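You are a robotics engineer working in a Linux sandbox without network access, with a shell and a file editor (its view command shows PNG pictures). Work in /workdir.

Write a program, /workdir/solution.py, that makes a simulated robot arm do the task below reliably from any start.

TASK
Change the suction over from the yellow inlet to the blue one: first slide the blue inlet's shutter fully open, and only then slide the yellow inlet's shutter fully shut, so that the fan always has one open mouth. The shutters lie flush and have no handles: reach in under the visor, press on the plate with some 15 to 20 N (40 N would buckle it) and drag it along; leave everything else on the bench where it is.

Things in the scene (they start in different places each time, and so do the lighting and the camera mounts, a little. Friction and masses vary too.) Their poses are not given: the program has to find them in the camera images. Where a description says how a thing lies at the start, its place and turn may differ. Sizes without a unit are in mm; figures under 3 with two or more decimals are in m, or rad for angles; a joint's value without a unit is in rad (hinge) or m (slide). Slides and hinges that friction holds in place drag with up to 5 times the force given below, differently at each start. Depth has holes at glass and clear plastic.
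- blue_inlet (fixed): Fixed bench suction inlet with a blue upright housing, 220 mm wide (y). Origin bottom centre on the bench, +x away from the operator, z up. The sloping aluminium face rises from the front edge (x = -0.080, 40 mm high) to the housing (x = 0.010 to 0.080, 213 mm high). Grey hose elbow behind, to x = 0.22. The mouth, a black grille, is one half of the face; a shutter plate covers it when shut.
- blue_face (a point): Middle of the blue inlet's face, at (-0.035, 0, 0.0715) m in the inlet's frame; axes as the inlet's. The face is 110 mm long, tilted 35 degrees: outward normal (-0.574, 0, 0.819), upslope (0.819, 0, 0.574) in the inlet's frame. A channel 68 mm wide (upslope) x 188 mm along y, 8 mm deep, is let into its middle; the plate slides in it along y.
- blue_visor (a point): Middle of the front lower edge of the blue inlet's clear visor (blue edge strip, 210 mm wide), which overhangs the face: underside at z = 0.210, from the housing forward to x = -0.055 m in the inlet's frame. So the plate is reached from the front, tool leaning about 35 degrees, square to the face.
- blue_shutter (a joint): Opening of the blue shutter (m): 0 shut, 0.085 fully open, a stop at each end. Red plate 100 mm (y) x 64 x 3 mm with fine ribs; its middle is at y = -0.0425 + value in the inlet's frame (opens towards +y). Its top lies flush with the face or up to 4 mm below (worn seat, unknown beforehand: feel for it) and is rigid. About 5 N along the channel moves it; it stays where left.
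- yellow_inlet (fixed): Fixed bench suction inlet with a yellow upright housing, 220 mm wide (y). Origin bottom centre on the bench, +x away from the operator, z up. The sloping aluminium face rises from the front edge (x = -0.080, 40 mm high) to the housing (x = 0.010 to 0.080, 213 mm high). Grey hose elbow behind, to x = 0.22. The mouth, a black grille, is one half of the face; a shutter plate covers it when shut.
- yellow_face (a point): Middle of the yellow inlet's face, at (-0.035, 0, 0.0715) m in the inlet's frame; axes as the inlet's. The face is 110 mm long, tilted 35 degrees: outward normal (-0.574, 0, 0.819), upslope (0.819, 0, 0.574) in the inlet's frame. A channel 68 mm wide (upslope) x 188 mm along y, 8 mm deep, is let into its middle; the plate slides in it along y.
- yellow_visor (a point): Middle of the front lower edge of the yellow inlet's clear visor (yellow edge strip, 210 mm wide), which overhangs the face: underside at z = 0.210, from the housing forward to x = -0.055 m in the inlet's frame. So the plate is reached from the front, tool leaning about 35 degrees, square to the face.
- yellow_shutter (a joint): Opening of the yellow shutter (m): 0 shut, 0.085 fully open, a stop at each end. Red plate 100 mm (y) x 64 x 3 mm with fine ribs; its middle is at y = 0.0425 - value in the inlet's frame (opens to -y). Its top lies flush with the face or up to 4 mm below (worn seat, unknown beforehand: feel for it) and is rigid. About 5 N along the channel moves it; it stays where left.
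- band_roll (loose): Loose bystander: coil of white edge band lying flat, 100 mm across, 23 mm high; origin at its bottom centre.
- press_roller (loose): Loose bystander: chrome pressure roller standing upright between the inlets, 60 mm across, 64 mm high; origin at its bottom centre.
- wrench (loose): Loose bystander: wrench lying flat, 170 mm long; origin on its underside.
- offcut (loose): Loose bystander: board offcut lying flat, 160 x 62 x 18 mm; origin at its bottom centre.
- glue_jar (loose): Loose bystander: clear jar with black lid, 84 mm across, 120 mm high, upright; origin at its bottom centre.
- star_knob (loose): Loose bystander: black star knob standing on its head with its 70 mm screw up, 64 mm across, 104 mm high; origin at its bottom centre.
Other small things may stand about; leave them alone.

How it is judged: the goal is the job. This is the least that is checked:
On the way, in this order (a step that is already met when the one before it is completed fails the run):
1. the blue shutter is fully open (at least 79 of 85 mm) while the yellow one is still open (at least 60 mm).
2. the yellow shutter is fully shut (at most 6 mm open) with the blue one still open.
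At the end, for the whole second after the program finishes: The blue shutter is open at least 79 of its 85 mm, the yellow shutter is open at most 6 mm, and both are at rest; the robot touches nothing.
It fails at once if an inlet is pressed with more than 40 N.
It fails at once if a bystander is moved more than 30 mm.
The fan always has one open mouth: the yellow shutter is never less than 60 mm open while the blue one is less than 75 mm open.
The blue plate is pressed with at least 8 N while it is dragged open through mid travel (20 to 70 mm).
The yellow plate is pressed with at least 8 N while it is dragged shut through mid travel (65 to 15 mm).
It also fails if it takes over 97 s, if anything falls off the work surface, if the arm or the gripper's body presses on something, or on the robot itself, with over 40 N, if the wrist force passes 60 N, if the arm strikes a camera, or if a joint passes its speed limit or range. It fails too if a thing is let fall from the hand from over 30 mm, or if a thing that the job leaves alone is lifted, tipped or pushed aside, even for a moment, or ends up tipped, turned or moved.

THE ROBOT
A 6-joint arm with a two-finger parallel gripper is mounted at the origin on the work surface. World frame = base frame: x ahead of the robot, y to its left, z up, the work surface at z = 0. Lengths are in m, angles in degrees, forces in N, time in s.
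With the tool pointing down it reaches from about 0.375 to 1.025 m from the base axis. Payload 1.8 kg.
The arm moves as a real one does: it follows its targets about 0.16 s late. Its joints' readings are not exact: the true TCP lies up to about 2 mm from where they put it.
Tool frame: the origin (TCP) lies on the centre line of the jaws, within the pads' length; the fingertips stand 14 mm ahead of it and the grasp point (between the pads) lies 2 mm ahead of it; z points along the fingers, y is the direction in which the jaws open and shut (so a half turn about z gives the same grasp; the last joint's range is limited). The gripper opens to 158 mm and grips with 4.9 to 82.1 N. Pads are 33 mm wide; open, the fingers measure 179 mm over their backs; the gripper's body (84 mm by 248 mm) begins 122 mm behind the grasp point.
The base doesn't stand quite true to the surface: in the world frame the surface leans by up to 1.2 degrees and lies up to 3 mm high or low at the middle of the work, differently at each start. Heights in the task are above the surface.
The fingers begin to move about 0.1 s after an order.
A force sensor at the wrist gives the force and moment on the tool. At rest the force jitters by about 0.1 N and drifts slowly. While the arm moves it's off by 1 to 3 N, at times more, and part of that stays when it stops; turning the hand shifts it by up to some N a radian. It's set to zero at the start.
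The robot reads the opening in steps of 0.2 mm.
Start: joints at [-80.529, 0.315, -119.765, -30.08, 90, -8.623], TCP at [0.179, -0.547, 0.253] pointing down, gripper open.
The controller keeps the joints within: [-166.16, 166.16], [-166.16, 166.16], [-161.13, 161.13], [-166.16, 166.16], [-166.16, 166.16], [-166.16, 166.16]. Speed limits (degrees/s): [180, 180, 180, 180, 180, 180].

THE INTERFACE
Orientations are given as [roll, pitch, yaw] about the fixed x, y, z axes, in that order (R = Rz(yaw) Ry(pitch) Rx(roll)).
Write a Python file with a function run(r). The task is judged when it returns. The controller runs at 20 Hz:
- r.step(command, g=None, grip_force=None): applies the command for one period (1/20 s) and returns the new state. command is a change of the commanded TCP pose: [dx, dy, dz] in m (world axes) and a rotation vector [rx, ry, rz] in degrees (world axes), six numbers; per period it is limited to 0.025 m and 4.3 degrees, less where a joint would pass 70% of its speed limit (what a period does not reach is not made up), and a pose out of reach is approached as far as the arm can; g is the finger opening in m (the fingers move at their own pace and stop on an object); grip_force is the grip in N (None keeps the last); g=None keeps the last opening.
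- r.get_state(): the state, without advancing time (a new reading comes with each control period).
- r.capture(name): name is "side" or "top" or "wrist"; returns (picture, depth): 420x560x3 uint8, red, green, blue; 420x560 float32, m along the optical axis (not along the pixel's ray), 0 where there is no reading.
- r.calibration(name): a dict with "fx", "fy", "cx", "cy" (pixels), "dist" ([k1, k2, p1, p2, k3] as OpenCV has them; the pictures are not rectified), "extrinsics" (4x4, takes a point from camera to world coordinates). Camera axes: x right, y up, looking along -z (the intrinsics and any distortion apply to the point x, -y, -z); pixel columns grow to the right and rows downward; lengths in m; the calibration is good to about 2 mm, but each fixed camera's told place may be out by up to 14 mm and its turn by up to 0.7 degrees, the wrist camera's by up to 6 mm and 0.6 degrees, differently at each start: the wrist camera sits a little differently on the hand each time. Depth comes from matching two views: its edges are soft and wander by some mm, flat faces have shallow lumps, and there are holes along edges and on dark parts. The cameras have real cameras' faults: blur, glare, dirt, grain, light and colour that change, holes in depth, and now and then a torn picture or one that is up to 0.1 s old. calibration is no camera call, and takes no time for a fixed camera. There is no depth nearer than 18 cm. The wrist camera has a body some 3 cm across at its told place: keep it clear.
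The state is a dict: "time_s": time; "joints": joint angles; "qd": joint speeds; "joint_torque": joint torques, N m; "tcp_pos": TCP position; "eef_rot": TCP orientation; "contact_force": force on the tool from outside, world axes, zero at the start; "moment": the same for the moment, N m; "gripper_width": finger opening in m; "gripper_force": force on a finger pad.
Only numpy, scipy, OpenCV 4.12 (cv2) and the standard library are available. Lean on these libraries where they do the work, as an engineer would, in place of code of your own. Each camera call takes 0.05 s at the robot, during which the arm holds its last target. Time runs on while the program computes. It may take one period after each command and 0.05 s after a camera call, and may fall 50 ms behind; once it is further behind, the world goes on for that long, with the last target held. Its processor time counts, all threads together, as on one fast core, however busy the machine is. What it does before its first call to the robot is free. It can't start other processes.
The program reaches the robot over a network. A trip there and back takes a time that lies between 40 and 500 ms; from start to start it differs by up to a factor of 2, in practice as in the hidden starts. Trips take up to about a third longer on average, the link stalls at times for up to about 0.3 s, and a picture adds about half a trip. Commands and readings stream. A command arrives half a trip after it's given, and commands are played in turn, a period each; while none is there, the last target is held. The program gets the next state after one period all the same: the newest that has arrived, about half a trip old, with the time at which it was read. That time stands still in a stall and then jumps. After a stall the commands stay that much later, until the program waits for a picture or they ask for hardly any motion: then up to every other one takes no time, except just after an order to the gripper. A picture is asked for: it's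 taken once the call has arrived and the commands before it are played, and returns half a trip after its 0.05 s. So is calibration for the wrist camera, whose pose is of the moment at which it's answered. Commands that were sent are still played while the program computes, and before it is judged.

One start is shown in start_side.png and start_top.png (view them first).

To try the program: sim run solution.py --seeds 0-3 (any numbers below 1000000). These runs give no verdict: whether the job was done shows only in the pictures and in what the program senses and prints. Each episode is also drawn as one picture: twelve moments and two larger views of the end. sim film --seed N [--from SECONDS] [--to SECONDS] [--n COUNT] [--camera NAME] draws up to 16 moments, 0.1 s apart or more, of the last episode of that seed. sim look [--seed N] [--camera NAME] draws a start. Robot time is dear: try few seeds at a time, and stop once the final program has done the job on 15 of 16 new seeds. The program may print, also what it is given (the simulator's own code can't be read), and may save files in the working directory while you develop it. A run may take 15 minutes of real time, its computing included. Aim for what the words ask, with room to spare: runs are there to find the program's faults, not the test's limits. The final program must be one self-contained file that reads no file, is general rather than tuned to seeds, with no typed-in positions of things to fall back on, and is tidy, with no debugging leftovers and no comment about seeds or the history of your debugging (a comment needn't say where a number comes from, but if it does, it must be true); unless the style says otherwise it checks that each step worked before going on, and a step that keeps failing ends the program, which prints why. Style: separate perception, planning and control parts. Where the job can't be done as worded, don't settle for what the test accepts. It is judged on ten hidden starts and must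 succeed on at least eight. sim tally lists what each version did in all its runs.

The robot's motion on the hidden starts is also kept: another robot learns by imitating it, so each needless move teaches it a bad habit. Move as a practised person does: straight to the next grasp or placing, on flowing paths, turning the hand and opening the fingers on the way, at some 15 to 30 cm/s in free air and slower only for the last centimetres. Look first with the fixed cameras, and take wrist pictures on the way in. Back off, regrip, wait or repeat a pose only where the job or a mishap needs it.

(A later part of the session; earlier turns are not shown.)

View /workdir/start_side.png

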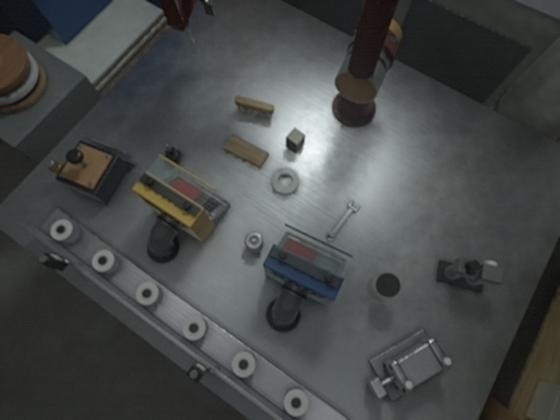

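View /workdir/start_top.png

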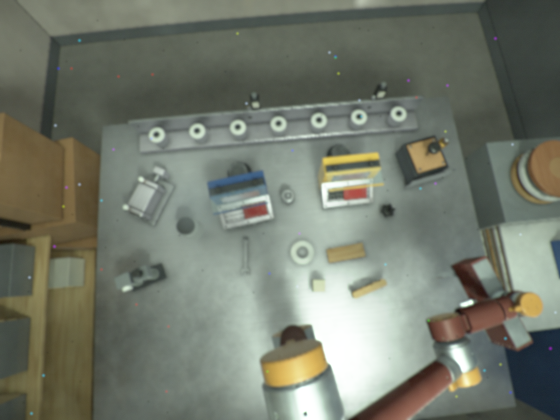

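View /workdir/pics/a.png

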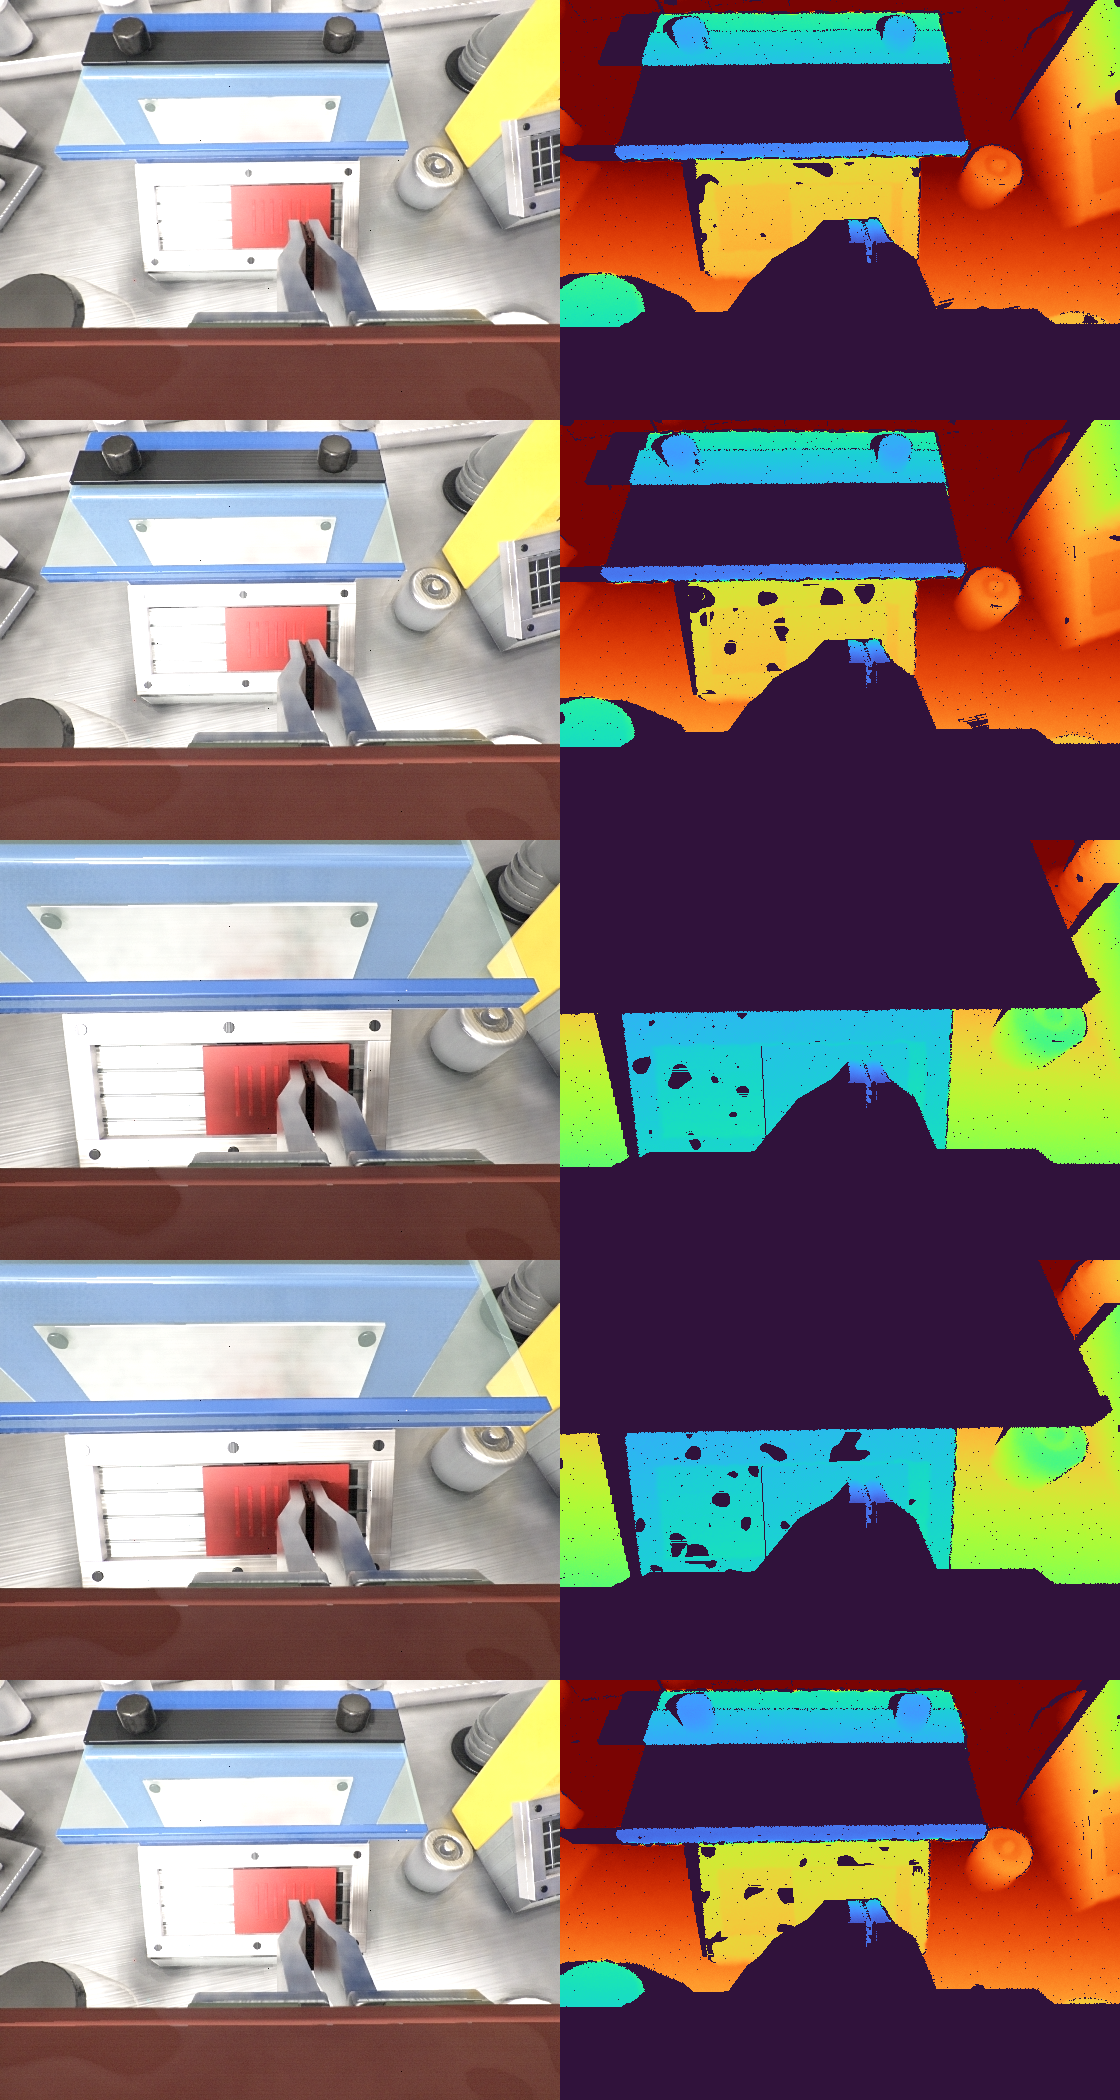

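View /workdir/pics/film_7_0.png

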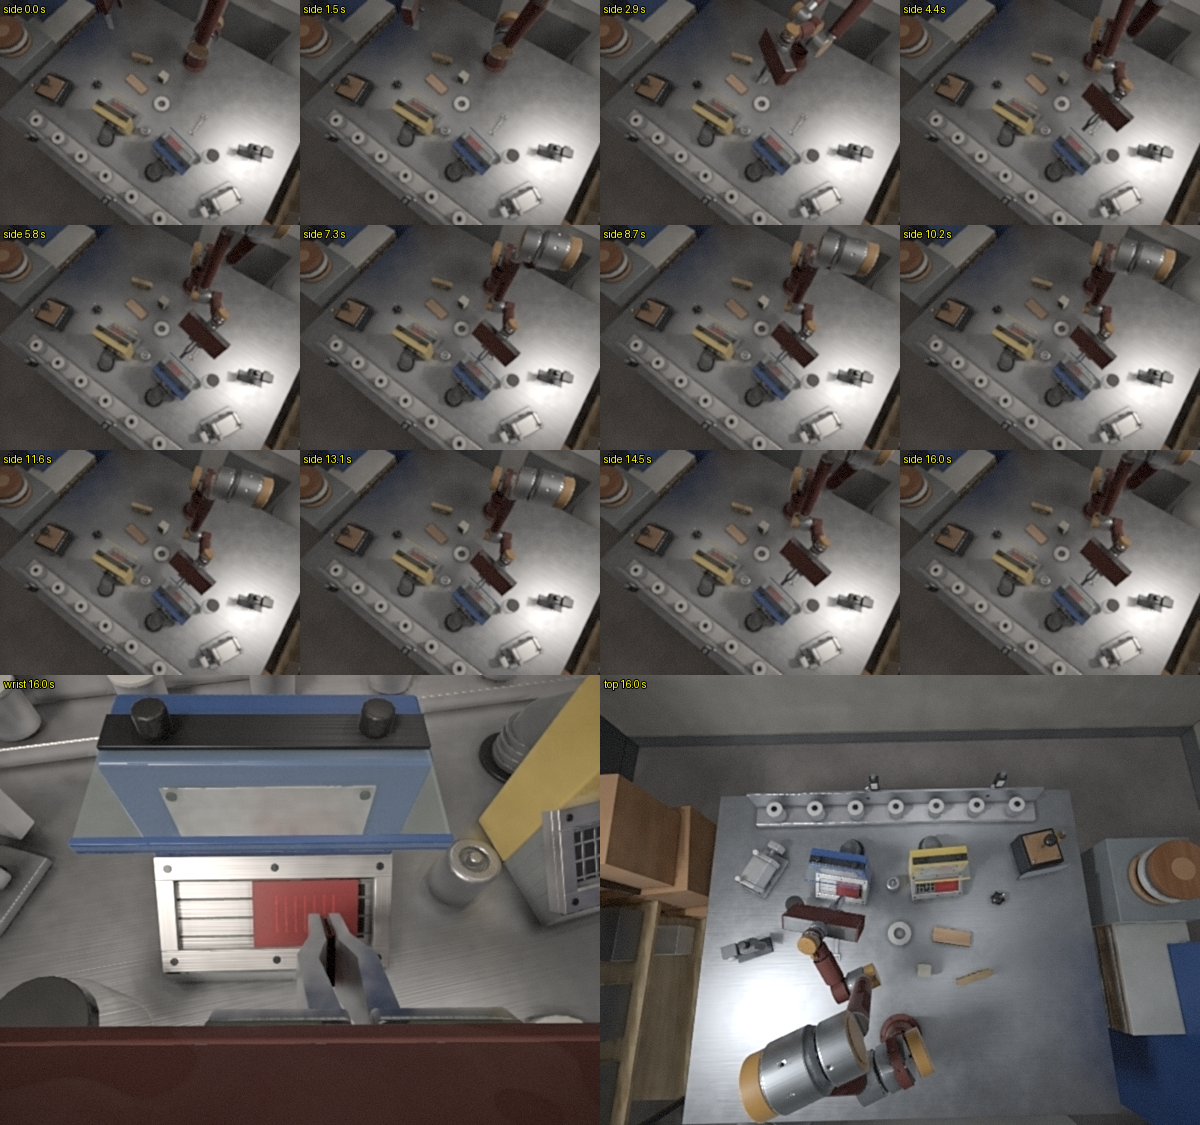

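```bash
cd /workdir; cat > kin.py <<'E'
import pickle,numpy as np
from scipy.spatial.transform import Rotation as R
from scipy.optimize import least_squares
np.set_printoptions(precision=4,suppress=True,linewidth=200)
log,pics=pickle.load(open('data/e006.pkl','rb'))
Q=np.radians([l[2]['joints'] for l in log]);P=np.array([l[2]['tcp_pos'] for l in log]);RR=R.from_euler('xyz',[l[2]['eef_rot'] for l in log],degrees=True)
def axes(q,sg):
    Z=R.from_euler('z',q[0]);h=Z.apply([0,1,0])
    f=lambda a:(Z*R.from_euler('y',a)).apply([0,0,1])
    return h,f(sg*q[1]),f(sg*(q[1]-q[2])),f(sg*(q[1]-q[2]+q[3]))
for sg in(1,-1):
    A=[];
    for q,r in zip(Q,RR):
        h,a,b,c=axes(q,sg);A.append(np.c_[[0,0,1],a,b,h,c,r.apply([0,0,1])])
    w=np.linalg.lstsq(np.vstack(A),P.ravel(),rcond=None)[0];print(sg,w,np.abs(np.vstack(A)@w-P.ravel()).max())
    print(axes(Q[200],sg),RR[200].as_matrix())
E
python3 kin.py
```

```text
1 [0.3041 0.4517 0.423  0.0862 0.2    0.2913] 1.7763568394002505e-15
(array([-0.3092,  0.951 ,  0.    ]), array([0.6276, 0.2041, 0.7513]), array([ 0.0115,  0.0037, -0.9999]), array([0.8019, 0.2608, 0.5376])) [[ 0.7898 -0.2008  0.5796]
 [-0.1602 -0.9796 -0.121 ]
 [ 0.5921  0.0027 -0.8059]]
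-1 [ 0.7005 -0.1163  0.0304  0.0676 -0.514   0.2118] 0.12592527203913448
(array([-0.3092,  0.951 ,  0.    ]), array([-0.6276, -0.2041,  0.7513]), array([-0.0115, -0.0037, -0.9999]), array([-0.8019, -0.2608,  0.5376])) [[ 0.7898 -0.2008  0.5796]
 [-0.1602 -0.9796 -0.121 ]
 [ 0.5921  0.0027 -0.8059]]
```

```bash
cd /workdir; cat >> kin.py <<'E'
def fk(q):
    Z=R.from_euler('z',q[0]);h=Z.apply([0,1,0]);z=np.array([0,0,1.])
    Ra=Z*R.from_euler('y',q[1]);Rb=Z*R.from_euler('y',q[1]-q[2]);Rc=Z*R.from_euler('y',q[1]-q[2]+q[3])
    o2=.3041*z;o3=o2+.4517*Ra.apply(z);o4=o3+.423*Rb.apply(z);o5=o4+.0862*h+.2*Rc.apply(z)
    t=(Rc*R.from_euler('z',-q[4])).apply([0,1,0]);p=o5+.2913*t
    ax=[z,h,-h,h,-Rc.apply(z),t];o=[o2,o2,o3,o4,o5,o5]
    return p,t,np.array([np.cross(a,p-b) for a,b in zip(ax,o)]).T,np.array(ax).T
print(fk(Q[200])[:2],P[200])
F=np.array([l[2]['contact_force'] for l in log]);T=np.array([l[2]['joint_torque'] for l in log]);Cm=np.array([l[0] for l in log])
p,t,J,W=fk(Q[200]);JJ=np.vstack([J,W]);print(JJ)
for i in (204,206,208,214,230,236,238,240,242,244):
    dc=Cm[min(i,243)-(4 if i<243 else 1)]-Cm[196]
    dq=np.linalg.solve(JJ,np.r_[dc,0,0,0])-(Q[i]-Q[200]);tau=J.T@(F[i]-F[195:202].mean(0))
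    print(i,dq*1e3,tau,T[i]-T[200])
E
python3 kin.py | tail -20
```

```text
(array([-0.3092,  0.951 ,  0.    ]), array([-0.6276, -0.2041,  0.7513]), array([-0.0115, -0.0037, -0.9999]), array([-0.8019, -0.2608,  0.5376])) [[ 0.7898 -0.2008  0.5796]
 [-0.1602 -0.9796 -0.121 ]
 [ 0.5921  0.0027 -0.8059]]
(array([0.5379, 0.3557, 0.0933]), array([ 0.3976,  0.4388, -0.8059])) [0.5909 0.1927 0.0932]
[[-0.3557 -0.2005  0.5232 -0.121   0.1299  0.    ]
 [ 0.5379 -0.0652  0.1701 -0.0393 -0.2505  0.    ]
 [ 0.     -0.6215  0.3234 -0.3183 -0.0723  0.    ]
 [ 0.     -0.3092  0.3092 -0.3092 -0.8019  0.3976]
 [ 0.      0.951  -0.951   0.951  -0.2608  0.4388]
 [ 1.      0.     -0.      0.     -0.5376 -0.8059]]
204 [-0.2207 -0.0748  0.3529  1.6927 -1.1551  0.1024] [ 1.2776 -1.0663 -1.0054 -0.4779 -0.6736  0.    ] [-0.4328  0.5687  0.8596  0.5107  0.0169  0.0078]
206 [-0.9982  0.4878  1.5963  4.0207 -0.9224  0.3315] [ 3.4858 -3.1687 -2.7954 -1.4285 -1.8654  0.    ] [-1.7584  2.7487  2.7284  1.3382  0.1968  0.0586]
208 [-1.8077  1.3301  3.0186  6.1477 -0.7165  0.3771] [ 5.078  -4.5193 -3.9745 -2.0379 -2.7083  0.    ] [-2.5467  3.1032  3.9318  2.0936  0.2945  0.0762]
214 [-1.9128  0.5339  2.991   7.5657 -0.485   0.6846] [ 5.4229 -4.9872 -4.3723 -2.2494 -2.9079  0.    ] [-2.3789  4.275   4.4133  2.2263  0.32    0.0935]
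230 [-2.1179  0.7809  3.2229  7.7199 -0.3315  0.7194] [ 5.9011 -5.6994 -4.5628 -2.5897 -3.1968  0.    ] [-2.6194  4.8717  4.6738  2.0625  0.3673  0.0809]
236 [ 3.0795  0.8611  7.4246 10.1668  3.9217  4.7362] [ 7.8339 -5.2274 -8.6613 -2.1795 -3.9517  0.    ] [15.4405 -5.6614  9.1596  7.4886 -0.9758  1.6286]
238 [ 5.3876  1.1025 10.6112  9.6493 14.3319  5.48  ] [  8.4121  -6.2244 -10.0708  -2.6058  -4.2986   0.    ] [ 15.0749 -13.4661  10.7204   7.8428  -0.2368   1.6596]
240 [ 6.7411  0.8906 12.971   8.2039 26.4149  5.8824] [  8.1434  -7.7862 -10.903   -3.3337  -4.336    0.    ] [ 15.4993 -23.4026  11.8062   8.5635   0.5748   1.6842]
242 [ 8.6929  0.5756 14.0839  6.9306 31.5577  7.5417] [ 7.4758 -7.8657 -9.9813 -3.4129 -4.059   0.    ] [ 14.5645 -20.5984  10.2382   8.398    0.4744   1.6608]
244 [ 7.1322  1.1374 13.0458  4.4572 32.9656  5.6587] [  7.5356  -7.7896 -10.1071  -3.3702  -4.0757   0.    ] [ 15.4391 -21.3377  10.7398   8.5441   0.5039   1.6762]
```

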